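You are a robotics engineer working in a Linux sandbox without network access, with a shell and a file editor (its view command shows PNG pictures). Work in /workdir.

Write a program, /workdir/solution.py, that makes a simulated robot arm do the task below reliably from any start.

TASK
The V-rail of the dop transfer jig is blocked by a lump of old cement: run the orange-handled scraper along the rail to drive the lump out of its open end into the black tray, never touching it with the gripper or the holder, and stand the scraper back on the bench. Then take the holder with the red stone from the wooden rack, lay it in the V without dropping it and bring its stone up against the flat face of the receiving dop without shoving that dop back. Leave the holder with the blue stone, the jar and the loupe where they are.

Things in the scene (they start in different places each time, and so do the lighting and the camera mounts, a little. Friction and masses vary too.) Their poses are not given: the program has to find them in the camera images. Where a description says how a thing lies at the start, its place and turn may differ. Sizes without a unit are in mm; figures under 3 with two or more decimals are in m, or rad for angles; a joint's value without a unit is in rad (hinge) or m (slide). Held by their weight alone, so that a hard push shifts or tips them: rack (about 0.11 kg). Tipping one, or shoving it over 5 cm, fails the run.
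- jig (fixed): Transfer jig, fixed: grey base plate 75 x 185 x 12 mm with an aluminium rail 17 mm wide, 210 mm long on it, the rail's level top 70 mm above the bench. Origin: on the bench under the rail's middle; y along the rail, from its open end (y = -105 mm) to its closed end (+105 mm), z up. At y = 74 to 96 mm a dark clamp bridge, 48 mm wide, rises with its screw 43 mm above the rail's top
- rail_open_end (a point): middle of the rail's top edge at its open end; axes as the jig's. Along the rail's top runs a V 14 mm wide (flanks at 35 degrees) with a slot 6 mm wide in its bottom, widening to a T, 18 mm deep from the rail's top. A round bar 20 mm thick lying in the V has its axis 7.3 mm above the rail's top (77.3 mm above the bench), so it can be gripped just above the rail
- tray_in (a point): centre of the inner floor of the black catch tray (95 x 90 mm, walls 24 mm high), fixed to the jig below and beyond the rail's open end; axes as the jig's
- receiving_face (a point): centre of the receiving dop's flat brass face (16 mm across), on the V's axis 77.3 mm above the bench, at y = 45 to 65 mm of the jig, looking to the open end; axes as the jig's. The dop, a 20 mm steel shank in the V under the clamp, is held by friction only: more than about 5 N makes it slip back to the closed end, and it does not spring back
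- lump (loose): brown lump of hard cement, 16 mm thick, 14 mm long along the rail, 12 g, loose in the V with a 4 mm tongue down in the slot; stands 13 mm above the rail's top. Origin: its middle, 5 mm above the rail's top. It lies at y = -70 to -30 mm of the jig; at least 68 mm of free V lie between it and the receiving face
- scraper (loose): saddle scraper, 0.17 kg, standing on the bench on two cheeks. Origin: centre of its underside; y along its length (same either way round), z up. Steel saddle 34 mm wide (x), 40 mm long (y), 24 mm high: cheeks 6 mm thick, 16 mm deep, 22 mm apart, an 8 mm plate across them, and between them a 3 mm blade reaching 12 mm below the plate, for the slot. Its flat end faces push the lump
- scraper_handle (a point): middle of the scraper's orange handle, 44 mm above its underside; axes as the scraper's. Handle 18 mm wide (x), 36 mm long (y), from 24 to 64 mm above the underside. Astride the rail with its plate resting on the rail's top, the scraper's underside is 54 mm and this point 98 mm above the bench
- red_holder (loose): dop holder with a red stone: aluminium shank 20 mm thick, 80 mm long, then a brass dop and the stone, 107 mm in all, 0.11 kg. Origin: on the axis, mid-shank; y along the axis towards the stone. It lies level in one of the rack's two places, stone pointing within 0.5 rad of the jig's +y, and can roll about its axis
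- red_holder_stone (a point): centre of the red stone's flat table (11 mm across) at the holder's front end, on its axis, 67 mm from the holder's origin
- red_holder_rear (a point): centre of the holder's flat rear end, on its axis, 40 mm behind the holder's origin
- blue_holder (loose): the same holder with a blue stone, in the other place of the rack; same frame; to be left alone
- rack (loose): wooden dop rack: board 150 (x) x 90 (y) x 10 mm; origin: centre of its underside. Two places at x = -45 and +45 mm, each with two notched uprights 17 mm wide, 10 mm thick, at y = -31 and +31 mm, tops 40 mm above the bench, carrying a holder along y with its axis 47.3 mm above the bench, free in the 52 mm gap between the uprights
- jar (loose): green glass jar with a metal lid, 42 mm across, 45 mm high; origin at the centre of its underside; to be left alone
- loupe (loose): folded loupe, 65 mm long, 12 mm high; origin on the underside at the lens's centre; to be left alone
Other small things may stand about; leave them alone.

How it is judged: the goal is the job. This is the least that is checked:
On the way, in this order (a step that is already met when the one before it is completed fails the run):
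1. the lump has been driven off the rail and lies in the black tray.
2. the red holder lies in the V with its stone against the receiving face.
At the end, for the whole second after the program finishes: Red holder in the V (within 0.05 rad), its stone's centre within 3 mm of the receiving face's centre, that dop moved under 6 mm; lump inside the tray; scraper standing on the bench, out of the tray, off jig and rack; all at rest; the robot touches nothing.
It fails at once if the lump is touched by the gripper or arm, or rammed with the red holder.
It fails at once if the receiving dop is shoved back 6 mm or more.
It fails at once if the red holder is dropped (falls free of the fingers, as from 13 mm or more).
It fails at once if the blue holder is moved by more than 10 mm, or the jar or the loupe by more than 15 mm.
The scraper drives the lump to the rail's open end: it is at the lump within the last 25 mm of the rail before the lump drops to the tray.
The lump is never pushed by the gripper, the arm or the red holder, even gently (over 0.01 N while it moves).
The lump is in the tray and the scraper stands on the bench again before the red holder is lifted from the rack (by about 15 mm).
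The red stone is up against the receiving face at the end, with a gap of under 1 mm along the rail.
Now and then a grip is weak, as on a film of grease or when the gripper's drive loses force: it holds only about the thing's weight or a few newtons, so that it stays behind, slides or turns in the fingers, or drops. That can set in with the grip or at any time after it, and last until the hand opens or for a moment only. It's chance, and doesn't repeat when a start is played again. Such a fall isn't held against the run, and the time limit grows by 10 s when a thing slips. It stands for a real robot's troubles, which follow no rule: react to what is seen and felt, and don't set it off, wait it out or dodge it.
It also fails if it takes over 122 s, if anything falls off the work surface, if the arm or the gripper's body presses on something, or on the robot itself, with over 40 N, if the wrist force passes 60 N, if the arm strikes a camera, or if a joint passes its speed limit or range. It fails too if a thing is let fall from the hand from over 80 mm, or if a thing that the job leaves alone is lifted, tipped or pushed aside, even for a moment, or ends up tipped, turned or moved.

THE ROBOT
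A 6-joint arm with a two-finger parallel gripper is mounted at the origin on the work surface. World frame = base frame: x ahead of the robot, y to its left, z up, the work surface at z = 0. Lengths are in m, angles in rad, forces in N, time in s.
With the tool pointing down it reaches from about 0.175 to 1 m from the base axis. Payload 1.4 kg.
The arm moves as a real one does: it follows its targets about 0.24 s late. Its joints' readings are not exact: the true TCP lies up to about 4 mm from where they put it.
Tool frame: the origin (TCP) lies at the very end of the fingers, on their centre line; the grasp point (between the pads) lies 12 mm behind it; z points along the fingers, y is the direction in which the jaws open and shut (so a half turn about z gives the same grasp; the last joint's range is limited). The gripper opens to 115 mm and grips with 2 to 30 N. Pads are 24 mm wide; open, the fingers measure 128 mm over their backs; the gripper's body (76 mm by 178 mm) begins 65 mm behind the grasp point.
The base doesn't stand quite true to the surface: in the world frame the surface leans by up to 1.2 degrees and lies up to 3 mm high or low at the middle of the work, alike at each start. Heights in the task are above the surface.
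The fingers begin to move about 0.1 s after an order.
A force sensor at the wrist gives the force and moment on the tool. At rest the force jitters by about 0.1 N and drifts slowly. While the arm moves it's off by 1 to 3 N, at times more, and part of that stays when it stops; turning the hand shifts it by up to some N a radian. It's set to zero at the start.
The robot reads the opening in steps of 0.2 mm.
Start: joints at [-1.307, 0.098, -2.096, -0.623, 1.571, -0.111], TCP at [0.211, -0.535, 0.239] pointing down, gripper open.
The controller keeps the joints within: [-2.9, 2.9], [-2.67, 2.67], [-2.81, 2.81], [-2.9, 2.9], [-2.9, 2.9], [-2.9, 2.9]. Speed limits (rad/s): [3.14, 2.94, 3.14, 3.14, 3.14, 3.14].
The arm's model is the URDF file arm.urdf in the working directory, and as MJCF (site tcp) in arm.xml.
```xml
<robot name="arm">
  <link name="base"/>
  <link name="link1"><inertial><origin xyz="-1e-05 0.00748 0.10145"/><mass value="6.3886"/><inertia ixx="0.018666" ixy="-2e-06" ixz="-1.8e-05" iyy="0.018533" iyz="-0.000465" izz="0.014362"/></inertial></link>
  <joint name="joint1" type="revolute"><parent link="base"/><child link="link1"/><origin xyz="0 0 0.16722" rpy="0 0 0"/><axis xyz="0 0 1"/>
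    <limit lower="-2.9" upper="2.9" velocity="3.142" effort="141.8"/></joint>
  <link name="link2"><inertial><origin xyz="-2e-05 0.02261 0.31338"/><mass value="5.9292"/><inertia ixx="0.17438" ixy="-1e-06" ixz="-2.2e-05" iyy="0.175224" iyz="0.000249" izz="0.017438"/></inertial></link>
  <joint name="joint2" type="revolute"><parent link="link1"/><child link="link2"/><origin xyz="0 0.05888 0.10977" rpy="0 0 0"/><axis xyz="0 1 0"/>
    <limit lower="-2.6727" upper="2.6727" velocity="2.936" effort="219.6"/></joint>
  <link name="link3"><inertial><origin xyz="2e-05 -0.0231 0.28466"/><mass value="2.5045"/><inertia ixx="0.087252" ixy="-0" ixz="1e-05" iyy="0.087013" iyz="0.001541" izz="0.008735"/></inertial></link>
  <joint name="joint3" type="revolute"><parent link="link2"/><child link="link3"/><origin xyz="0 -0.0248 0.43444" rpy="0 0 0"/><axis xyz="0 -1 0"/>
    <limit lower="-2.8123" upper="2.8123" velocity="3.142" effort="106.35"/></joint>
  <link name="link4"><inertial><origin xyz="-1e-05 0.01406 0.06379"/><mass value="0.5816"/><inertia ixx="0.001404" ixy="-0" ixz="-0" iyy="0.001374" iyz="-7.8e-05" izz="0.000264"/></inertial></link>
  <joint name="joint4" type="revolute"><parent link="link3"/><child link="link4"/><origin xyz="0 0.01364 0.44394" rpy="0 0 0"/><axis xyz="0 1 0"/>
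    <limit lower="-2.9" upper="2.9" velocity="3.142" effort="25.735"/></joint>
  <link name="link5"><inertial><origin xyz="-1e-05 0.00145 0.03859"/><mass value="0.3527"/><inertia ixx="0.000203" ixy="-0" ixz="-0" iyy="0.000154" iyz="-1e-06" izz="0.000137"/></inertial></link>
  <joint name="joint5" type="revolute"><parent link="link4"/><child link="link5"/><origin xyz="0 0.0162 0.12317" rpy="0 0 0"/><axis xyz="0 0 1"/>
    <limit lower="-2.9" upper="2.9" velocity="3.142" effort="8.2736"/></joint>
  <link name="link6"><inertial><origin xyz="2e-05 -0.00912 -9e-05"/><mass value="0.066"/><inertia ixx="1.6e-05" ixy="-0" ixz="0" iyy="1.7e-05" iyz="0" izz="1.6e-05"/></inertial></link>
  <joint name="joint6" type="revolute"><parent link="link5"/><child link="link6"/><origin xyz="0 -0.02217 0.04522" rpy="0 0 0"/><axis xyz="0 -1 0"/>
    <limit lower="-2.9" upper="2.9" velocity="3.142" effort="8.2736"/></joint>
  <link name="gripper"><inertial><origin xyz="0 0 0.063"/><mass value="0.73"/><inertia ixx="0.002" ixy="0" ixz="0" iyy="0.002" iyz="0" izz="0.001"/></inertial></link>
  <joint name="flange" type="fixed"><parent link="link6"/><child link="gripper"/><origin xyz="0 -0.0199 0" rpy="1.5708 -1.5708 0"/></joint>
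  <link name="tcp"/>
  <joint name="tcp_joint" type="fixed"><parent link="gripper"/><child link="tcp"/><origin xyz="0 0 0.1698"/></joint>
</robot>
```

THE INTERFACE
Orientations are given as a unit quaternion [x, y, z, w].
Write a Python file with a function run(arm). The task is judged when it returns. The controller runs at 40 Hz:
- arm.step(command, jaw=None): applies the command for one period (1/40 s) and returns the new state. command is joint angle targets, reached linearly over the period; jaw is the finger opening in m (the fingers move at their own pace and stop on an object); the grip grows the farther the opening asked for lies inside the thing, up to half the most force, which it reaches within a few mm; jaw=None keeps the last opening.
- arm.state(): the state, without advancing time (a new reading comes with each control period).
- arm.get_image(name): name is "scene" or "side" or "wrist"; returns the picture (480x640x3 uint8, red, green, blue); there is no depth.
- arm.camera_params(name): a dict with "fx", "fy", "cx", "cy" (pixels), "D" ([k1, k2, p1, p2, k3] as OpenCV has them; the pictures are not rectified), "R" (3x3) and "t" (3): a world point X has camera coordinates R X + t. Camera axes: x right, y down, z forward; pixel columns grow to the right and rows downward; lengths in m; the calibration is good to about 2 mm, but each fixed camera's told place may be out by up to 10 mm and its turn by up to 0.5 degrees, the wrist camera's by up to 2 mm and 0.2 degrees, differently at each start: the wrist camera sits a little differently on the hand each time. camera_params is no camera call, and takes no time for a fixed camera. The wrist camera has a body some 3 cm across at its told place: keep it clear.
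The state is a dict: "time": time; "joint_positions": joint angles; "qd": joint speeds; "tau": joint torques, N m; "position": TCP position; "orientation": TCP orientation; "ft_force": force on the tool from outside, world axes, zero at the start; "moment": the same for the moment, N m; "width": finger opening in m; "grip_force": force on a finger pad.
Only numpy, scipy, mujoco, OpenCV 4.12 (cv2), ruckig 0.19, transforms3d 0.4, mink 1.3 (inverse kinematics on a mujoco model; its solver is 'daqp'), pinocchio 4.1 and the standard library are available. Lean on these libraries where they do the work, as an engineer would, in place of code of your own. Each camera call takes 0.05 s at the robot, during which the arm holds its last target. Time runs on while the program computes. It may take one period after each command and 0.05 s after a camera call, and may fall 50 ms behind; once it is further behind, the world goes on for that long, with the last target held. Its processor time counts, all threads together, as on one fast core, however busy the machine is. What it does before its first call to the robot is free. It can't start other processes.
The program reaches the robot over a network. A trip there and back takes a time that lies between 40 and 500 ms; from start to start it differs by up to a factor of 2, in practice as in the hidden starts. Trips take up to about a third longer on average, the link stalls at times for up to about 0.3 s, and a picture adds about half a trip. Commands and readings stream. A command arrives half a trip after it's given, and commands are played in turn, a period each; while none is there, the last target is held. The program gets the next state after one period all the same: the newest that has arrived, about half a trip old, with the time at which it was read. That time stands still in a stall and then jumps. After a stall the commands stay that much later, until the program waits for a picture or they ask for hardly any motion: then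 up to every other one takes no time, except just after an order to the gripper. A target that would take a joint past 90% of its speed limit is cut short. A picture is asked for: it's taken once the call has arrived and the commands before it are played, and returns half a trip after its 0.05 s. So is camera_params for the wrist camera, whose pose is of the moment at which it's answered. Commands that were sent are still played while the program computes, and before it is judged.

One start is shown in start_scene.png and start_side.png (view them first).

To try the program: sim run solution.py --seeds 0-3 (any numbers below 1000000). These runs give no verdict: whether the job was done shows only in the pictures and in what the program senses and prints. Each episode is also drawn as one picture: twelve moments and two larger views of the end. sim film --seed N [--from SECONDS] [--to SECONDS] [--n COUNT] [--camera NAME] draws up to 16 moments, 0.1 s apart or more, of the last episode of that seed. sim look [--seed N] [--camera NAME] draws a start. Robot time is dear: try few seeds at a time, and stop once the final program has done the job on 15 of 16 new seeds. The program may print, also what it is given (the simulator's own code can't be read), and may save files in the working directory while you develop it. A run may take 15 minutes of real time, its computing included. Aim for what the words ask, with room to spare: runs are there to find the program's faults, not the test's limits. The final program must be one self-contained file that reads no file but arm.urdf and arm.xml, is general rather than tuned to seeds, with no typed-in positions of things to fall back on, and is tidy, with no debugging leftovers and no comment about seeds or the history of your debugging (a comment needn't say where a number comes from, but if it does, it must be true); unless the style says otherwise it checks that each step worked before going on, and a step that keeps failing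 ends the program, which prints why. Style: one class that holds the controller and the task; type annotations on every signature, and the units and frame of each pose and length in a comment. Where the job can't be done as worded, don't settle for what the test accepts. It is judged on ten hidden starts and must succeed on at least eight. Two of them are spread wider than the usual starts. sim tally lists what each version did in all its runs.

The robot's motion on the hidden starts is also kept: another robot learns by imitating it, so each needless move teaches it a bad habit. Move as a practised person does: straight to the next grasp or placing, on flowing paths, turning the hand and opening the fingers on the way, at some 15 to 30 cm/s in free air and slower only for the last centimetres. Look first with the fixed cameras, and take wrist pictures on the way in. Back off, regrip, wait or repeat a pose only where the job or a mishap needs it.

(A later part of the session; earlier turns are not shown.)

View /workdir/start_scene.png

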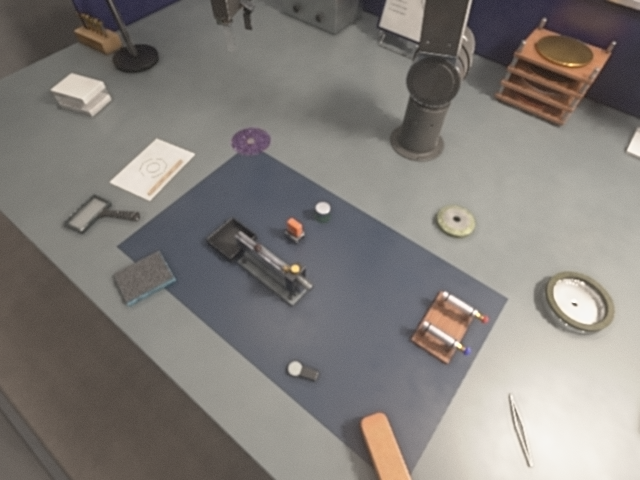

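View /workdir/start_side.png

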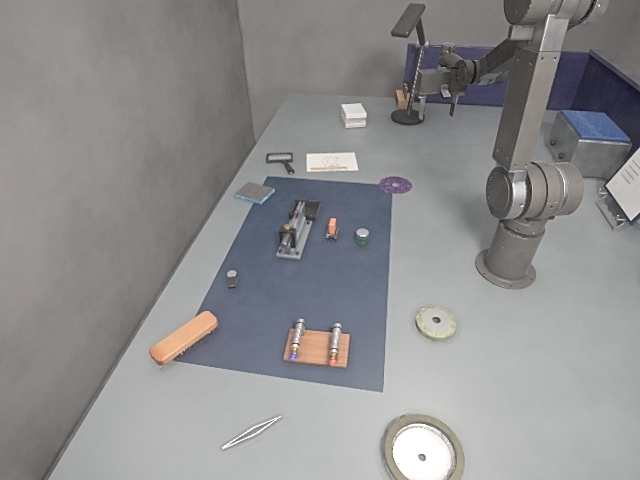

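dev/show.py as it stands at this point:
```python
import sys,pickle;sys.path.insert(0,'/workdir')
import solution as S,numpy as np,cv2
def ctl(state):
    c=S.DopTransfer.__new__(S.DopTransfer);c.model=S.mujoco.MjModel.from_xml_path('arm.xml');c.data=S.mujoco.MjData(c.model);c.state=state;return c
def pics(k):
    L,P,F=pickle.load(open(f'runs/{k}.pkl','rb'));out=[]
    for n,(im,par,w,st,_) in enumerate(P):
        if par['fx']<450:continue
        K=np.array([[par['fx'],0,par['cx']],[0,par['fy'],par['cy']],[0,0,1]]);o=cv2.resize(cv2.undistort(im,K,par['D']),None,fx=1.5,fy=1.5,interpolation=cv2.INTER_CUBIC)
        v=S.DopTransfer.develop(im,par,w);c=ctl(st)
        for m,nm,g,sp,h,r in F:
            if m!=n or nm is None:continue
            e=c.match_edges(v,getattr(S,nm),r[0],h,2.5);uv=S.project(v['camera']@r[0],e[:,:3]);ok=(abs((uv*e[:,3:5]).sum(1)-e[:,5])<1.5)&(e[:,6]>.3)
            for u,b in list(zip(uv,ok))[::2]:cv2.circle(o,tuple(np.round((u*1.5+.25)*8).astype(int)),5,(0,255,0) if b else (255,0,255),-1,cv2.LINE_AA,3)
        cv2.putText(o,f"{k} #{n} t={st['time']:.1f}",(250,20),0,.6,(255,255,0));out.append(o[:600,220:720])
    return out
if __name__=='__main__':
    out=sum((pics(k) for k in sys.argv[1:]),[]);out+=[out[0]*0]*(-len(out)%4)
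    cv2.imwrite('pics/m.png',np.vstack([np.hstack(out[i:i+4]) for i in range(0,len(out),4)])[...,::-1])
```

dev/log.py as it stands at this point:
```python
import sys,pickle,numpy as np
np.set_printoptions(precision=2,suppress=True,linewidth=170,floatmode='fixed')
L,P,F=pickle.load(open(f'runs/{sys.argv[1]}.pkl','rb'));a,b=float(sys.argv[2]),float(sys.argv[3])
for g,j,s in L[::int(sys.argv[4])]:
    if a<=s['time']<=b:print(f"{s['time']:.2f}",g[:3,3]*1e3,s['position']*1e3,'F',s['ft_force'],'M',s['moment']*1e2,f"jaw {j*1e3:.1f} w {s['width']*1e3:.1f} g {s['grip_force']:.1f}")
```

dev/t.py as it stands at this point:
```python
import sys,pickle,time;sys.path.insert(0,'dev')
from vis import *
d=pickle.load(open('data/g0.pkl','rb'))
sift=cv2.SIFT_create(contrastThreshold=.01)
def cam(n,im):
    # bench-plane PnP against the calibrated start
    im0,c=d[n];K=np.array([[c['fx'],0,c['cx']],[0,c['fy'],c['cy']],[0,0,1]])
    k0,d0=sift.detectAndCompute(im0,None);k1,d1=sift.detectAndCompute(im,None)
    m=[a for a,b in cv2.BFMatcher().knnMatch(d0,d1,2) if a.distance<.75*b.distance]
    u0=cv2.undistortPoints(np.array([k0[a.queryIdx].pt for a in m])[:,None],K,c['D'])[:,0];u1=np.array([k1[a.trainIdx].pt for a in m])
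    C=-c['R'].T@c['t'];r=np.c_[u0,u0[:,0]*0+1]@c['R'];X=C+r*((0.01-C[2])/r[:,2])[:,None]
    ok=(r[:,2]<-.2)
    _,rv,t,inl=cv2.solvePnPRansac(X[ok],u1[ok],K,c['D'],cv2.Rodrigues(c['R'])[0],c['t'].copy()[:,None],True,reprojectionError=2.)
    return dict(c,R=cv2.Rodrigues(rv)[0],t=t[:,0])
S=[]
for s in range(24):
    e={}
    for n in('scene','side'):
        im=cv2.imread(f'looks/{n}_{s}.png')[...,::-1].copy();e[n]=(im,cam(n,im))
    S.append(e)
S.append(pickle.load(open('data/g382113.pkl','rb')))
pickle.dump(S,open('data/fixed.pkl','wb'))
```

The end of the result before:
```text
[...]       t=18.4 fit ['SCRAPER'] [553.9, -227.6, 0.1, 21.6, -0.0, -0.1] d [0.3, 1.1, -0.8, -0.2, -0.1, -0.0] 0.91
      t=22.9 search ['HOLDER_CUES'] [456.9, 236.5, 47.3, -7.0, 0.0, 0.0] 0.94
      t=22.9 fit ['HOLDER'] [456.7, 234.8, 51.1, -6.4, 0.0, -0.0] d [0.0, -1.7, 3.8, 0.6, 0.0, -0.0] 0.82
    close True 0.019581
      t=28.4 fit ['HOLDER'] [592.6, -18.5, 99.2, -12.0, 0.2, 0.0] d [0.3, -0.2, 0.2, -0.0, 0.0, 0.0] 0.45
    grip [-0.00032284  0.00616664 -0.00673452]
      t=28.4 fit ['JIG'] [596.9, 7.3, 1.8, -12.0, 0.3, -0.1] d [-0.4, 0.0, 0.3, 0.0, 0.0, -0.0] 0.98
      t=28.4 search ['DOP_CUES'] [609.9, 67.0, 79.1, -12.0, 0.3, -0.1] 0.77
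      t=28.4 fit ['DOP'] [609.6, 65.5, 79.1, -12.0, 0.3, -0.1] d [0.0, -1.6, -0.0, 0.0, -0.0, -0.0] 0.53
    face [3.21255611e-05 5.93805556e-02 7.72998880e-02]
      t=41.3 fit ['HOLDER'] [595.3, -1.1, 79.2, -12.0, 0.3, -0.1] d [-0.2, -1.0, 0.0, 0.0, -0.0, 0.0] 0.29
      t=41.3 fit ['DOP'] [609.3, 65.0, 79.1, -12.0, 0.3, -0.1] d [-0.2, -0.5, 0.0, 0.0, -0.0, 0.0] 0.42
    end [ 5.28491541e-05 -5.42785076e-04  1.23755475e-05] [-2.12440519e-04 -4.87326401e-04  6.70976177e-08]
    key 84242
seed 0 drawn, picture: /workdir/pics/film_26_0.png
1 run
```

```bash
cd /workdir; python dev/show.py 84242; python dev/log.py 84242 5.8 8.4 5;python dev/log.py 84242 24 42 6
```

View /workdir/pics/m.png

```text
5.89 [ 550.73 -219.26   93.06] [ 546.00 -206.00  116.00] F [-0.11 -0.12 -0.09] M [-0.13  0.65 -0.76] jaw 42.0 w 60.0 g 0.0
6.01 [ 553.54 -227.15   77.50] [ 546.00 -206.00  116.00] F [-0.07 -0.09 -0.08] M [0.11 0.53 0.12] jaw 42.0 w 60.0 g 0.0
6.14 [ 554.42 -229.61   64.87] [ 546.06 -206.03  115.96] F [-0.17 -0.05  0.03] M [0.65 1.22 1.11] jaw 42.0 w 51.4 g 0.0
6.27 [ 554.16 -228.88   53.50] [ 546.91 -206.63  114.69] F [-0.53 -0.13  0.11] M [ 1.37  1.61 -0.24] jaw 42.0 w 42.6 g 0.0
6.34 [ 554.06 -228.63   43.86] [ 547.94 -208.44  111.77] F [-0.32  0.09  0.63] M [ 3.00 -0.87  0.05] jaw 42.0 w 42.1 g 0.0
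6.52 [ 554.06 -228.63   40.58] [ 551.30 -217.13   96.34] F [-1.16 -0.76 -0.48] M [-0.30 -0.56 -0.17] jaw 42.0 w 42.1 g 0.0
6.63 [ 554.06 -228.63   41.57] [ 553.17 -223.00   82.84] F [-0.15 -0.06 -0.14] M [-0.43 -0.63  0.47] jaw 42.0 w 42.1 g 0.0
6.74 [ 554.06 -228.63   41.92] [ 554.09 -226.15   71.17] F [-0.19 -0.18  0.29] M [-0.56  0.83 -0.28] jaw 42.0 w 42.1 g 0.0
6.87 [ 554.06 -228.63   41.92] [ 554.29 -227.43   59.20] F [0.00 0.32 0.76] M [ 3.26 -0.20  0.56] jaw 10.0 w 42.1 g 0.0
6.97 [ 554.06 -228.63   41.92] [ 554.02 -227.76   50.98] F [-0.18  0.01 -0.08] M [-0.03 -0.28  0.58] jaw 10.0 w 42.1 g 0.0
7.14 [ 554.06 -228.63   41.92] [ 553.83 -228.18   43.45] F [-0.20  0.47  0.34] M [ 0.82 -0.16  0.80] jaw 10.0 w 42.1 g 0.0
7.26 [ 554.06 -228.63   41.92] [ 554.22 -228.55   43.03] F [-0.00  0.37 -0.12] M [ 0.83  0.81 -0.59] jaw 10.0 w 42.1 g 0.0
7.38 [ 554.06 -228.63   41.92] [ 554.46 -228.76   43.14] F [0.07 0.06 0.03] M [ 1.76 -0.09 -0.77] jaw 10.0 w 42.1 g 0.0
7.51 [ 554.06 -228.63   41.92] [ 554.35 -228.75   42.72] F [ 0.08  0.25 -0.13] M [-0.37 -0.91  0.06] jaw 10.0 w 30.9 g 0.0
7.64 [ 554.06 -228.63   41.92] [ 554.29 -228.80   42.38] F [-0.26  0.84  2.17] M [ 9.80 14.66 -0.69] jaw 10.0 w 17.9 g 15.0
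7.77 [ 554.06 -228.63   45.13] [ 554.33 -228.83   42.39] F [-0.28  0.66  2.15] M [ 8.25 15.34 -1.16] jaw 10.0 w 17.9 g 15.0
7.87 [ 554.06 -228.63   65.05] [ 554.36 -228.84   42.38] F [-0.37  0.67  2.82] M [ 7.66 18.00 -0.61] jaw 10.0 w 17.9 g 15.0
8.01 [ 554.07 -228.60  100.04] [ 554.40 -228.87   42.38] F [-0.54  0.70  3.69] M [ 8.28 22.10 -0.18] jaw 10.0 w 17.9 g 15.0
8.13 [ 554.77 -223.16  129.61] [ 554.43 -228.88   42.38] F [-0.55  0.77  4.07] M [ 9.79 24.18  1.02] jaw 10.0 w 17.9 g 15.0
8.22 [ 557.84 -199.54  139.57] [ 554.43 -228.89   42.38] F [-0.55  0.73  4.27] M [10.11 24.14  0.51] jaw 10.0 w 17.9 g 15.0
8.38 [ 562.47 -163.86  137.65] [ 553.39 -228.26   42.75] F [-0.25  0.03 -2.08] M [ 1.67 -0.20 -0.20] jaw 10.0 w 17.9 g 15.0
24.06 [457.37 240.78  44.61] [456.09 238.85  71.07] F [-0.90 -0.51 -0.79] M [-0.76  1.27  0.89] jaw 12.0 w 45.0 g 0.0
24.06 [457.37 240.78  44.61] [456.09 238.85  71.07] F [-0.90 -0.51 -0.79] M [-0.76  1.27  0.89] jaw 12.0 w 45.0 g 0.0
24.39 [457.37 240.78  44.61] [456.64 240.42  45.86] F [-0.76 -0.92  0.05] M [-0.94  2.00  0.97] jaw 12.0 w 45.0 g 0.0
24.54 [457.37 240.78  44.61] [457.62 240.83  45.53] F [-0.73 -0.82  0.32] M [-0.27  2.90  0.93] jaw 12.0 w 45.0 g 0.0
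24.72 [457.37 240.78  44.61] [457.76 240.92  45.32] F [-0.94 -0.73  0.15] M [0.24 3.43 1.66] jaw 12.0 w 45.0 g 0.0
24.86 [457.37 240.78  44.61] [457.65 240.89  45.08] F [-0.64 -0.65  0.18] M [0.13 4.05 0.82] jaw 12.0 w 35.1 g 0.0
25.02 [457.37 240.78  44.64] [457.58 240.86  44.87] F [-0.98 -0.87  1.28] M [-3.32  9.53  1.41] jaw 12.0 w 19.6 g 15.0
25.16 [457.37 240.78  52.89] [457.58 240.86  44.86] F [-1.18 -1.13  1.80] M [-4.85 11.72  1.48] jaw 12.0 w 19.6 g 15.0
25.28 [457.37 240.78  86.10] [457.59 240.86  44.85] F [-1.29 -1.19  2.54] M [-5.71 13.84  0.34] jaw 12.0 w 19.6 g 15.0
25.42 [458.15 239.33 125.68] [457.59 240.86  44.84] F [-1.34 -1.11  3.08] M [-5.67 15.29  0.08] jaw 12.0 w 19.6 g 15.0
25.62 [468.38 220.31 143.32] [457.53 240.83  44.88] F [ 0.72 -0.60  0.61] M [  5.84 -20.94   1.22] jaw 12.0 w 19.6 g 15.0
25.77 [488.53 182.82 140.97] [455.74 240.15  50.77] F [-0.58 -0.56 -1.36] M [0.89 1.65 1.39] jaw 12.0 w 19.6 g 15.0
25.90 [507.99 146.60 140.00] [455.72 240.14  72.63] F [-0.53 -0.81 -2.38] M [-1.11  0.82  0.60] jaw 12.0 w 19.6 g 15.0
26.07 [526.97 111.29 140.00] [458.87 238.84 111.50] F [-1.32 -0.91  0.14] M [5.61 4.36 0.11] jaw 12.0 w 19.6 g 15.0
26.18 [545.96  75.97 140.00] [465.11 229.96 130.52] F [-0.90  0.03 -0.93] M [6.00 5.89 0.81] jaw 12.0 w 19.6 g 15.0
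26.36 [564.94  40.65 140.00] [482.66 196.27 139.78] F [-0.98 -1.94 -1.31] M [0.24 4.05 0.92] jaw 12.0 w 19.6 g 15.0
26.52 [583.59   5.94 139.38] [501.64 160.27 140.61] F [-0.61  0.14 -1.42] M [-0.16  1.06 -0.19] jaw 12.0 w 19.6 g 15.0
26.67 [594.57 -14.48 124.26] [520.47 125.37 140.82] F [-0.42  0.33 -0.53] M [-0.03  2.21  0.88] jaw 12.0 w 19.6 g 15.0
26.81 [594.22 -13.82  95.44] [537.49  93.89 140.89] F [-1.54 -1.17 -1.81] M [-1.65  0.72  1.12] jaw 12.0 w 19.6 g 15.0
26.92 [593.41 -12.33  89.26] [549.27  71.45 140.82] F [-0.83 -0.00 -1.69] M [1.03 3.44 1.53] jaw 12.0 w 19.6 g 15.0
26.92 [593.41 -12.33  92.07] [549.27  71.45 140.82] F [-0.83 -0.00 -1.69] M [1.03 3.44 1.53] jaw 12.0 w 19.6 g 15.0
27.26 [593.41 -12.33  92.10] [587.46   2.93 133.36] F [ 0.41 -1.46 -0.97] M [-6.04 -3.36  0.63] jaw 12.0 w 19.6 g 15.0
27.41 [593.41 -12.33  92.10] [591.37  -9.03 115.93] F [-0.70 -1.25 -1.60] M [-1.71  2.09  0.33] jaw 12.0 w 19.6 g 15.0
27.53 [593.41 -12.33  92.10] [593.36 -11.77 105.95] F [-0.15 -0.96 -0.64] M [-1.34  1.23  0.80] jaw 12.0 w 19.6 g 15.0
27.68 [593.41 -12.33  92.10] [593.40 -11.88  95.13] F [-0.86 -0.73 -2.04] M [-0.81  1.41  0.45] jaw 12.0 w 19.6 g 15.0
28.42 [593.43 -12.23  91.99] [593.59 -12.35  92.48] F [-0.84 -0.76 -0.89] M [-0.91  2.69  1.19] jaw 12.0 w 19.6 g 15.0
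28.72 [593.84  -9.79  89.36] [593.41 -12.33  92.12] F [-0.44 -0.71 -1.06] M [-1.21  2.50  1.84] jaw 12.0 w 19.6 g 15.0
28.88 [594.82  -3.91  82.98] [593.40 -12.33  92.10] F [-0.43 -0.81 -1.07] M [-0.11  1.63  1.29] jaw 12.0 w 19.6 g 15.0
29.06 [595.75   1.65  76.97] [593.40 -12.33  92.09] F [-0.51 -0.64 -1.02] M [-0.81  1.90  0.71] jaw 12.0 w 19.6 g 15.0
29.20 [596.08   3.63  74.82] [593.44 -12.34  92.02] F [-0.48 -0.91 -1.00] M [-0.02  1.50  0.15] jaw 12.0 w 19.6 g 15.0
29.36 [596.00   3.15  75.34] [593.59 -11.62  90.57] F [-0.64 -1.22 -0.74] M [-2.14  1.95  0.56] jaw 12.0 w 19.6 g 15.0
29.51 [595.99   3.07  75.42] [593.79  -7.38  85.99] F [-1.02 -0.45 -1.26] M [-1.32  2.90  1.23] jaw 17.6 w 19.6 g 15.0
29.65 [595.99   3.07  75.42] [594.68  -2.19  80.44] F [-0.48 -0.69 -1.87] M [0.54 1.11 0.47] jaw 17.6 w 19.6 g 15.0
29.79 [595.99   3.07  75.42] [595.29   1.49  76.47] F [-0.75 -0.11 -1.21] M [0.61 1.11 0.09] jaw 17.6 w 19.6 g 15.0
29.95 [595.99   3.07  75.42] [595.76   2.73  75.63] F [-0.68 -0.64 -1.24] M [0.08 1.61 1.03] jaw 18.1 w 19.6 g 15.0
30.11 [595.99   3.07  75.42] [596.08   2.87  75.87] F [-0.63 -1.02 -1.05] M [0.47 1.04 1.05] jaw 18.1 w 19.6 g 15.0
30.15 [595.99   3.07  75.42] [596.10   2.89  75.88] F [-0.67 -0.96 -0.93] M [0.27 1.54 2.63] jaw 18.1 w 19.6 g 15.0
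30.41 [595.99   3.07  75.42] [596.00   3.01  75.51] F [-0.42 -0.93 -1.10] M [-0.49  2.10  1.75] jaw 18.1 w 19.6 g 15.0
30.56 [595.99   3.07  75.42] [595.99   3.05  75.44] F [-0.56 -0.95 -1.04] M [-0.94  2.03  1.31] jaw 18.6 w 19.6 g 15.0
30.71 [595.99   3.07  75.42] [595.98   3.07  75.43] F [-0.45 -0.88 -1.10] M [-0.47  1.66  1.14] jaw 18.6 w 19.6 g 15.0
30.81 [595.99   3.07  75.42] [595.98   3.07  75.42] F [-0.52 -0.86 -0.93] M [-0.55  1.35  1.08] jaw 18.6 w 19.6 g 15.0
31.00 [595.99   3.07  75.42] [595.98   3.08  75.41] F [-0.48 -0.95 -0.94] M [-0.11  1.21  0.93] jaw 19.1 w 19.6 g 15.0
31.13 [595.99   3.07  75.42] [595.98   3.08  75.41] F [-0.52 -0.91 -0.99] M [-0.46  1.60  0.51] jaw 19.1 w 19.6 g 15.0
31.28 [595.99   3.07  75.42] [595.98   3.08  75.41] F [-0.43 -0.86 -0.92] M [-0.82  0.96  1.52] jaw 19.1 w 19.6 g 15.0
31.45 [595.99   3.07  75.42] [595.98   3.08  75.41] F [-0.35 -0.92 -0.92] M [-0.49  1.34  1.18] jaw 19.3 w 19.6 g 15.0
31.61 [595.99   3.07  75.42] [596.05   3.07  75.46] F [-0.43 -0.77 -0.89] M [-1.26  1.81  1.23] jaw 19.3 w 19.6 g 15.0
31.74 [595.99   3.07  75.42] [596.05   3.07  75.46] F [-0.45 -0.84 -0.95] M [0.03 1.74 1.06] jaw 19.3 w 19.6 g 15.0
31.82 [595.99   3.07  75.42] [596.05   3.07  75.46] F [-0.39 -0.87 -0.87] M [0.36 1.01 0.89] jaw 19.3 w 19.6 g 15.0
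32.06 [595.99   3.07  75.42] [596.05   3.07  75.46] F [-0.49 -0.85 -0.86] M [-0.48  1.47  1.09] jaw 19.1 w 19.6 g 15.0
32.19 [595.99   3.07  75.42] [596.05   3.07  75.46] F [-0.49 -0.85 -0.91] M [-0.81  0.79  1.59] jaw 19.1 w 19.6 g 13.6
32.33 [595.99   3.07  75.42] [596.05   3.07  75.46] F [-0.48 -0.88 -0.91] M [-0.57  0.59  1.63] jaw 19.1 w 19.6 g 13.6
32.50 [595.99   3.07  75.42] [596.05   3.07  75.46] F [-0.49 -0.77 -0.87] M [-0.98  0.84  0.48] jaw 19.1 w 19.6 g 13.6
32.61 [595.99   3.07  75.28] [596.05   3.07  75.46] F [-0.41 -0.88 -0.86] M [-1.17  0.72  0.67] jaw 19.1 w 19.6 g 13.6
32.77 [595.99   3.07  74.85] [596.05   3.07  75.46] F [-0.42 -0.87 -0.80] M [-1.52  1.43  0.24] jaw 19.1 w 19.6 g 15.0
32.96 [595.99   3.07  74.37] [596.05   3.07  75.46] F [-0.37 -0.91 -1.07] M [-0.25  1.01  0.51] jaw 19.1 w 19.6 g 15.0
33.08 [595.98   3.07  73.93] [596.05   3.07  75.46] F [-0.40 -0.95 -0.89] M [-0.46  1.57  0.67] jaw 19.1 w 19.6 g 15.0
33.26 [595.98   3.07  73.48] [596.06   3.07  75.47] F [-0.34 -0.89 -0.88] M [-0.85  1.90  0.70] jaw 19.1 w 19.6 g 15.0
33.35 [595.98   3.07  73.03] [596.09   3.06  75.37] F [-0.18 -0.94 -0.84] M [0.11 1.52 1.03] jaw 19.1 w 19.6 g 15.0
33.51 [595.98   3.07  72.58] [596.07   3.06  74.95] F [-0.55 -0.70 -0.87] M [-0.79  0.90  0.61] jaw 19.1 w 19.6 g 15.0
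33.69 [595.98   3.07  72.14] [596.10   3.07  74.46] F [-3.22 -0.36  2.48] M [ 6.61 51.24 -0.48] jaw 19.1 w 19.6 g 15.0
33.86 [595.97   3.07  71.69] [596.15   3.07  74.41] F [-9.01 -0.30  8.82] M [  9.45 163.65  -1.36] jaw 19.1 w 19.6 g 15.0
33.98 [595.97   3.07  71.24] [596.18   3.07  74.36] F [-13.39  -0.09  13.67] M [ 13.40 245.50  -0.88] jaw 19.1 w 19.6 g 15.0
34.15 [595.97   3.07  70.79] [596.16   3.08  74.25] F [-16.69   0.13  17.70] M [ 17.48 308.34   0.17] jaw 19.1 w 19.6 g 15.0
34.28 [595.97   3.07  70.44] [596.17   3.14  73.99] F [-17.21   0.51  18.52] M [ 24.01 316.47   0.59] jaw 19.1 w 19.6 g 15.0
34.45 [595.97   3.07  70.38] [596.18   3.23  73.49] F [-17.15   0.70  18.49] M [ 30.42 315.18   0.42] jaw 19.1 w 19.6 g 15.0
34.61 [595.97   3.07  70.42] [596.19   3.29  73.03] F [-16.99   1.02  18.57] M [ 36.16 310.75   0.07] jaw 19.1 w 19.6 g 15.0
34.76 [595.97   3.07  70.42] [596.20   3.35  72.59] F [-16.75   1.33  18.83] M [ 38.79 310.63  -0.69] jaw 19.1 w 19.6 g 15.0
34.84 [595.97   3.07  70.42] [596.21   3.38  72.34] F [-17.11   1.42  18.75] M [ 39.67 312.75  -0.87] jaw 19.1 w 19.6 g 15.0
35.02 [595.97   3.07  70.42] [596.21   3.42  71.94] F [-16.72   1.46  18.37] M [ 42.72 305.98  -0.03] jaw 19.1 w 19.6 g 15.0
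35.20 [595.97   3.07  70.42] [596.22   3.43  71.85] F [-17.54   1.57  19.21] M [ 42.75 321.40  -0.33] jaw 19.1 w 19.6 g 15.0
35.33 [595.97   3.07  70.42] [596.22   3.43  71.86] F [-17.55   1.51  19.20] M [ 41.86 322.14  -0.49] jaw 19.1 w 19.6 g 15.0
35.49 [595.97   3.07  70.42] [596.22   3.43  71.86] F [-17.49   1.49  19.11] M [ 42.31 322.25  -1.35] jaw 19.1 w 19.6 g 15.0
35.62 [595.97   3.07  70.42] [596.22   3.43  71.86] F [-17.60   1.50  19.14] M [ 42.60 322.36  -1.36] jaw 19.1 w 19.6 g 15.0
35.80 [595.97   3.07  70.42] [596.22   3.43  71.86] F [-17.56   1.50  19.13] M [ 42.09 322.53  -1.23] jaw 19.1 w 19.6 g 15.0
35.93 [595.97   3.07  70.42] [596.22   3.43  71.85] F [-17.66   1.53  19.11] M [ 42.56 321.39  -0.38] jaw 19.1 w 19.6 g 15.0
36.10 [595.97   3.07  70.42] [596.22   3.43  71.86] F [-17.61   1.48  19.21] M [ 42.59 322.39  -0.81] jaw 19.1 w 19.6 g 15.0
36.96 [595.97   3.09  70.42] [596.22   3.43  71.85] F [-17.55   1.59  19.27] M [ 42.73 322.70  -1.36] jaw 19.1 w 19.6 g 15.0
37.08 [596.02   3.33  70.42] [596.22   3.43  71.86] F [-17.58   1.52  19.18] M [ 42.79 321.67  -0.12] jaw 19.1 w 19.6 g 15.0
37.26 [596.12   3.79  70.42] [596.22   3.43  71.85] F [-17.56   1.59  19.29] M [ 43.44 322.24  -0.41] jaw 19.1 w 19.6 g 15.0
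37.40 [596.21   4.24  70.42] [596.22   3.43  71.86] F [-17.56   1.57  19.18] M [ 41.24 322.13  -0.35] jaw 19.1 w 19.6 g 15.0
37.58 [596.31   4.68  70.42] [596.22   3.43  71.86] F [-17.61   1.51  19.17] M [ 42.33 322.84  -0.12] jaw 19.1 w 19.6 g 15.0
37.66 [596.40   5.12  70.42] [596.22   3.44  71.86] F [-17.54   0.29  19.03] M [ 21.73 321.70  -0.03] jaw 19.1 w 19.6 g 15.0
37.86 [596.49   5.55  70.41] [596.23   3.47  71.83] F [-17.06  -0.95  18.65] M [ -2.04 308.38   2.51] jaw 19.1 w 19.6 g 15.0
37.98 [596.59   5.99  70.41] [596.24   3.52  71.76] F [-16.12  -1.77  18.41] M [-14.86 292.55   1.84] jaw 19.1 w 19.6 g 15.0
38.16 [596.68   6.43  70.41] [596.33   3.71  71.77] F [-14.92  -2.35  17.85] M [-24.47 267.05   2.63] jaw 19.1 w 19.6 g 15.0
38.33 [596.77   6.87  70.41] [596.52   4.12  71.84] F [-14.30  -2.27  17.85] M [-24.87 262.30   1.04] jaw 19.1 w 19.6 g 15.0
38.48 [596.86   7.31  70.41] [596.69   4.55  71.90] F [-14.21  -2.39  17.68] M [-25.78 256.53   0.51] jaw 19.1 w 19.6 g 15.0
38.62 [596.96   7.74  70.41] [596.85   5.01  71.94] F [-14.22  -2.45  17.32] M [-25.15 254.63   0.80] jaw 19.1 w 19.6 g 15.0
38.75 [597.01   7.99  70.41] [596.98   5.40  71.97] F [-13.91  -2.14  17.26] M [-25.17 252.64   0.20] jaw 19.1 w 19.6 g 15.0
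38.90 [597.01   7.98  70.41] [597.06   5.64  71.98] F [-14.97  -3.69  18.16] M [-50.47 270.36   1.18] jaw 19.1 w 19.6 g 15.0
39.07 [597.00   7.96  70.41] [597.06   5.66  71.96] F [-15.86  -4.87  18.70] M [-72.70 286.50   2.98] jaw 19.1 w 19.6 g 15.0
39.20 [597.00   7.96  70.41] [597.04   5.68  71.90] F [-16.53  -5.82  18.55] M [-92.00 296.91   4.50] jaw 19.1 w 19.6 g 15.0
39.33 [597.00   7.96  70.41] [597.03   5.70  71.85] F [-16.73  -6.43  18.48] M [-102.37  300.61    6.26] jaw 19.1 w 19.6 g 15.0
39.52 [597.00   7.96  70.41] [597.02   5.70  71.83] F [-16.96  -6.68  18.80] M [-108.36  304.28    6.71] jaw 19.1 w 19.6 g 15.0
39.67 [597.00   7.96  70.41] [597.02   5.70  71.83] F [-16.86  -6.82  18.81] M [-108.30  303.90    6.92] jaw 19.1 w 19.6 g 15.0
39.82 [597.00   7.96  70.41] [597.02   5.70  71.83] F [-16.81  -6.71  18.91] M [-108.19  304.81    6.12] jaw 19.1 w 19.6 g 15.0
39.94 [597.00   7.96  70.41] [597.02   5.70  71.83] F [-16.83  -6.68  18.76] M [-108.76  304.26    5.96] jaw 19.1 w 19.6 g 15.0
40.10 [597.00   7.96  70.41] [597.02   5.71  71.83] F [-16.94  -6.73  18.83] M [-107.80  304.34    6.57] jaw 36.0 w 19.6 g 15.0
40.27 [597.00   7.96  70.41] [597.02   5.71  71.83] F [-16.84  -6.79  18.82] M [-107.71  304.36    6.60] jaw 36.0 w 19.6 g 15.0
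40.40 [597.00   7.96  70.41] [597.02   5.70  71.83] F [-16.79  -6.75  18.80] M [-108.04  304.43    6.04] jaw 36.0 w 19.6 g 15.0
40.54 [597.00   7.96  70.41] [597.02   5.71  71.83] F [-16.94  -6.79  18.86] M [-108.15  303.43    6.78] jaw 36.0 w 19.6 g 15.0
41.42 [597.00   7.96  70.44] [597.15   8.11  70.29] F [-0.69 -0.75  0.20] M [-0.06  2.76  0.73] jaw 36.0 w 36.1 g 0.0
41.58 [597.00   7.96  79.10] [597.14   8.11  70.29] F [-0.79 -0.76  0.12] M [-0.01  1.94  1.71] jaw 36.0 w 36.1 g 0.0
41.74 [597.00   7.96 112.27] [597.14   8.11  70.28] F [-0.71 -0.68  0.18] M [0.15 2.15 1.09] jaw 36.0 w 36.1 g 0.0
41.83 [597.00   7.96 133.86] [597.14   8.11  70.28] F [-0.68 -0.71  0.24] M [ 0.84  2.76 -0.28] jaw 36.0 w 36.1 g 0.0
```

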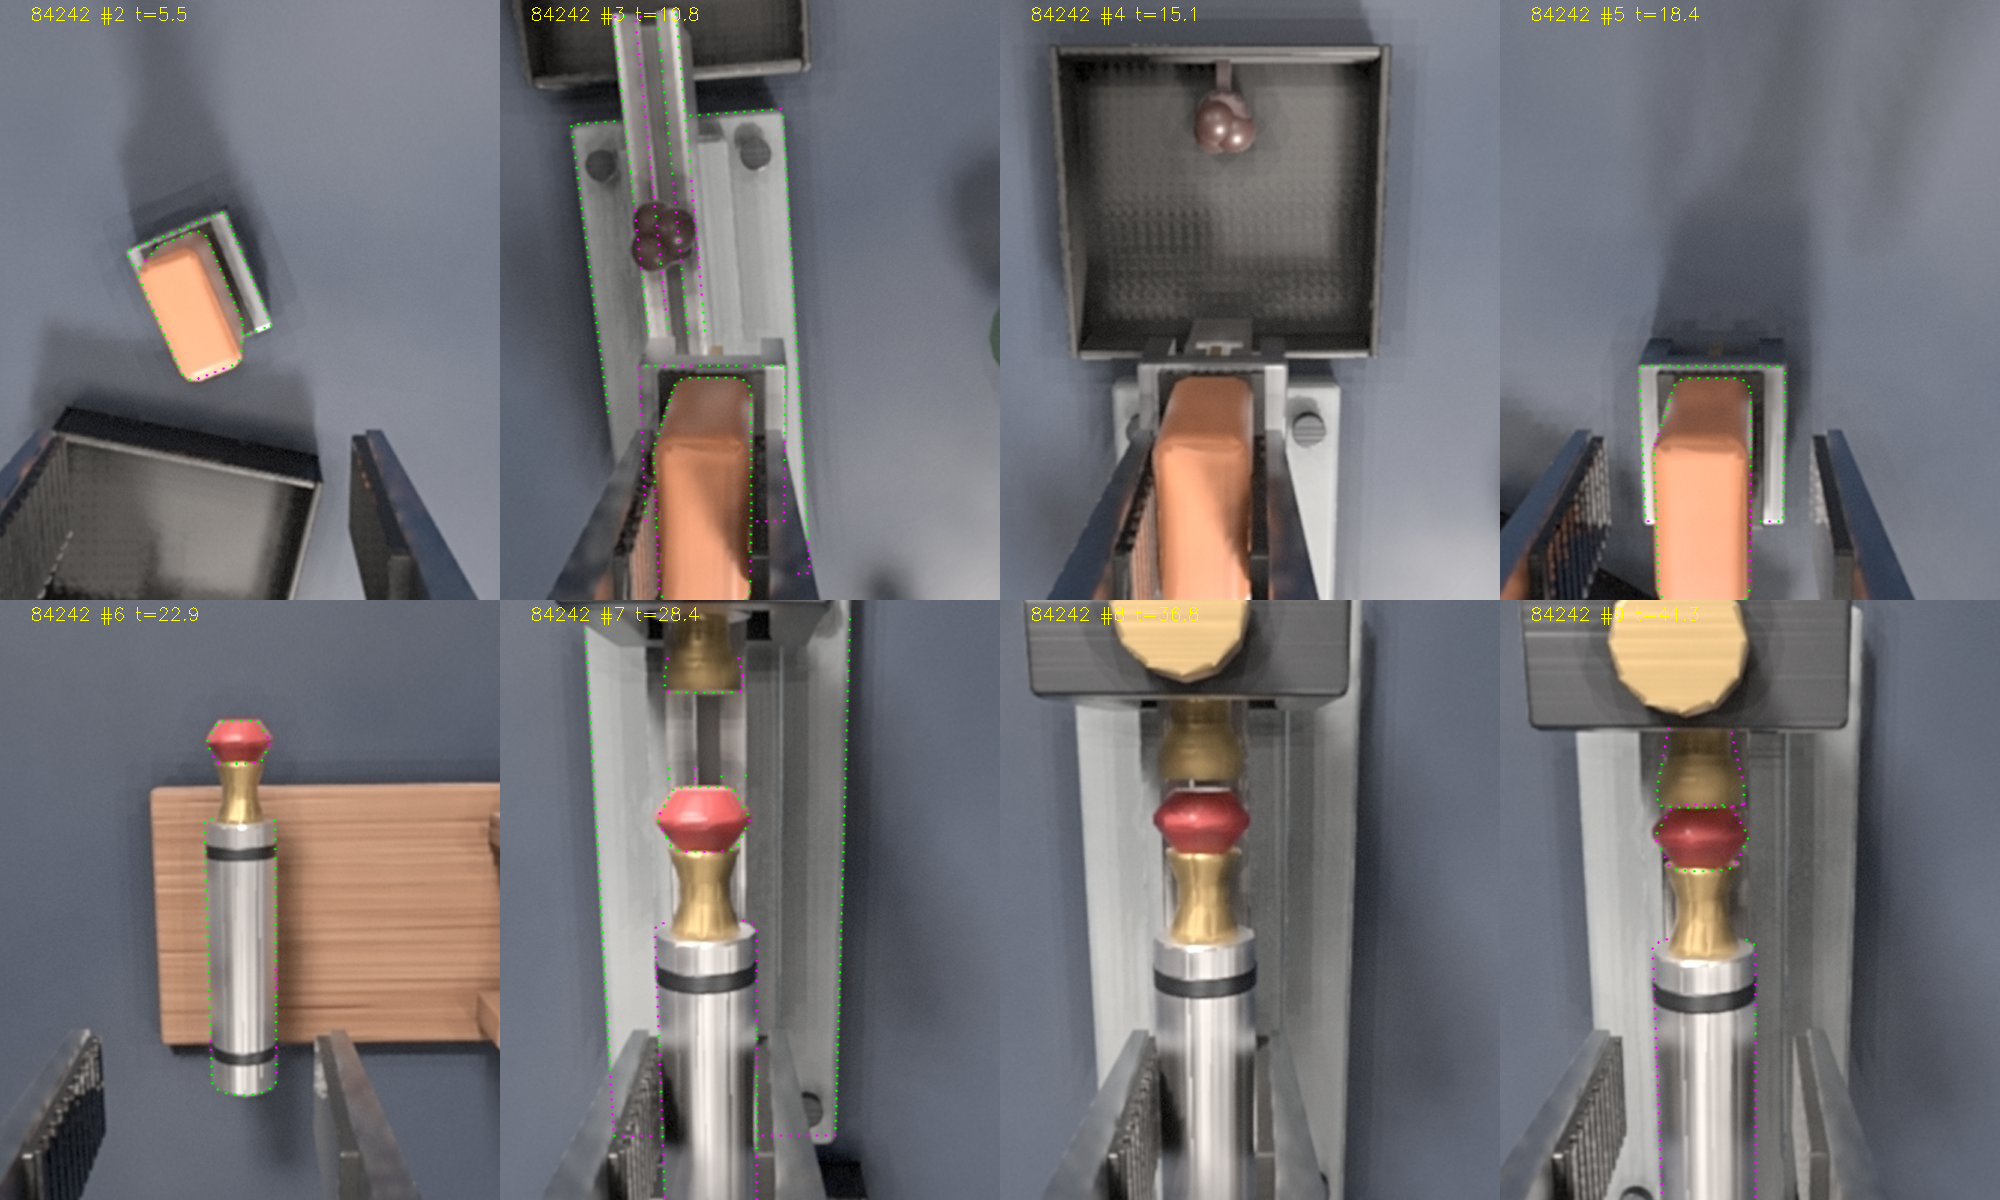

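```bash
cd /workdir; cat > dev/t.py <<'E'
import sys;sys.path.insert(0,'dev')
from show import *
np.set_printoptions(precision=2,suppress=True,linewidth=200)
L,P,F=pickle.load(open('runs/84242.pkl','rb'))
face=[f for f in F if f[1]=='DOP'][0][5][0]
cv2.imwrite('pics/m.png',np.hstack([cv2.resize(P[n][0][y:y+130,225:345],None,fx=5,fy=5,interpolation=cv2.INTER_CUBIC) for n,y in((7,45),(8,70),(9,70))])[...,::-1])
for n in(8,9):
    v=S.DopTransfer.develop(*P[n][:3]);ys=np.arange(-6,3,.4)
    uv=S.project(v['camera']@face,np.array([[(x,y,6.5) for y in ys] for x in(-3,-1.5,0,1.5,3)]).reshape(-1,3)*1e-3).reshape(5,-1,2).astype('f')
    print(ys)
    for c in(S.RED,S.YELLOW,S.GREY):print(cv2.remap(v['edges'][c],uv,None,1).mean(0))
E
python dev/t.py
```

View /workdir/pics/m.png

```text
[-6.  -5.6 -5.2 -4.8 -4.4 -4.  -3.6 -3.2 -2.8 -2.4 -2.  -1.6 -1.2 -0.8 -0.4  0.   0.4  0.8  1.2  1.6  2.   2.4  2.8]
[2.01 1.68 1.39 1.11 0.89 0.74 0.6  0.45 0.53 0.55 0.33 0.15 0.14 0.21 0.35 0.45 0.52 0.56 0.6  0.62 0.62 0.6  0.57]
[0.07 0.06 0.06 0.05 0.05 0.05 0.06 0.05 0.12 0.2  0.18 0.12 0.18 0.38 0.75 1.04 1.19 1.28 1.34 1.39 1.38 1.31 1.22]
[1.25 1.   0.8  0.61 0.47 0.38 0.31 0.25 0.76 1.88 1.53 0.71 0.61 0.68 0.92 1.05 1.11 1.19 1.26 1.29 1.28 1.22 1.11]
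[-6.  -5.6 -5.2 -4.8 -4.4 -4.  -3.6 -3.2 -2.8 -2.4 -2.  -1.6 -1.2 -0.8 -0.4  0.   0.4  0.8  1.2  1.6  2.   2.4  2.8]
[2.23 2.31 2.12 1.86 1.55 1.3  1.1  0.95 0.85 0.78 0.71 0.66 0.56 0.59 0.68 0.63 0.61 0.62 0.64 0.65 0.65 0.64 0.6 ]
[0.07 0.08 0.07 0.06 0.06 0.05 0.05 0.06 0.06 0.07 0.08 0.1  0.14 0.35 0.81 1.06 1.19 1.29 1.37 1.42 1.44 1.4  1.34]
[1.46 1.56 1.39 1.18 0.93 0.73 0.58 0.49 0.43 0.39 0.35 0.33 0.29 0.47 0.94 1.09 1.14 1.22 1.27 1.33 1.35 1.3  1.23]
```

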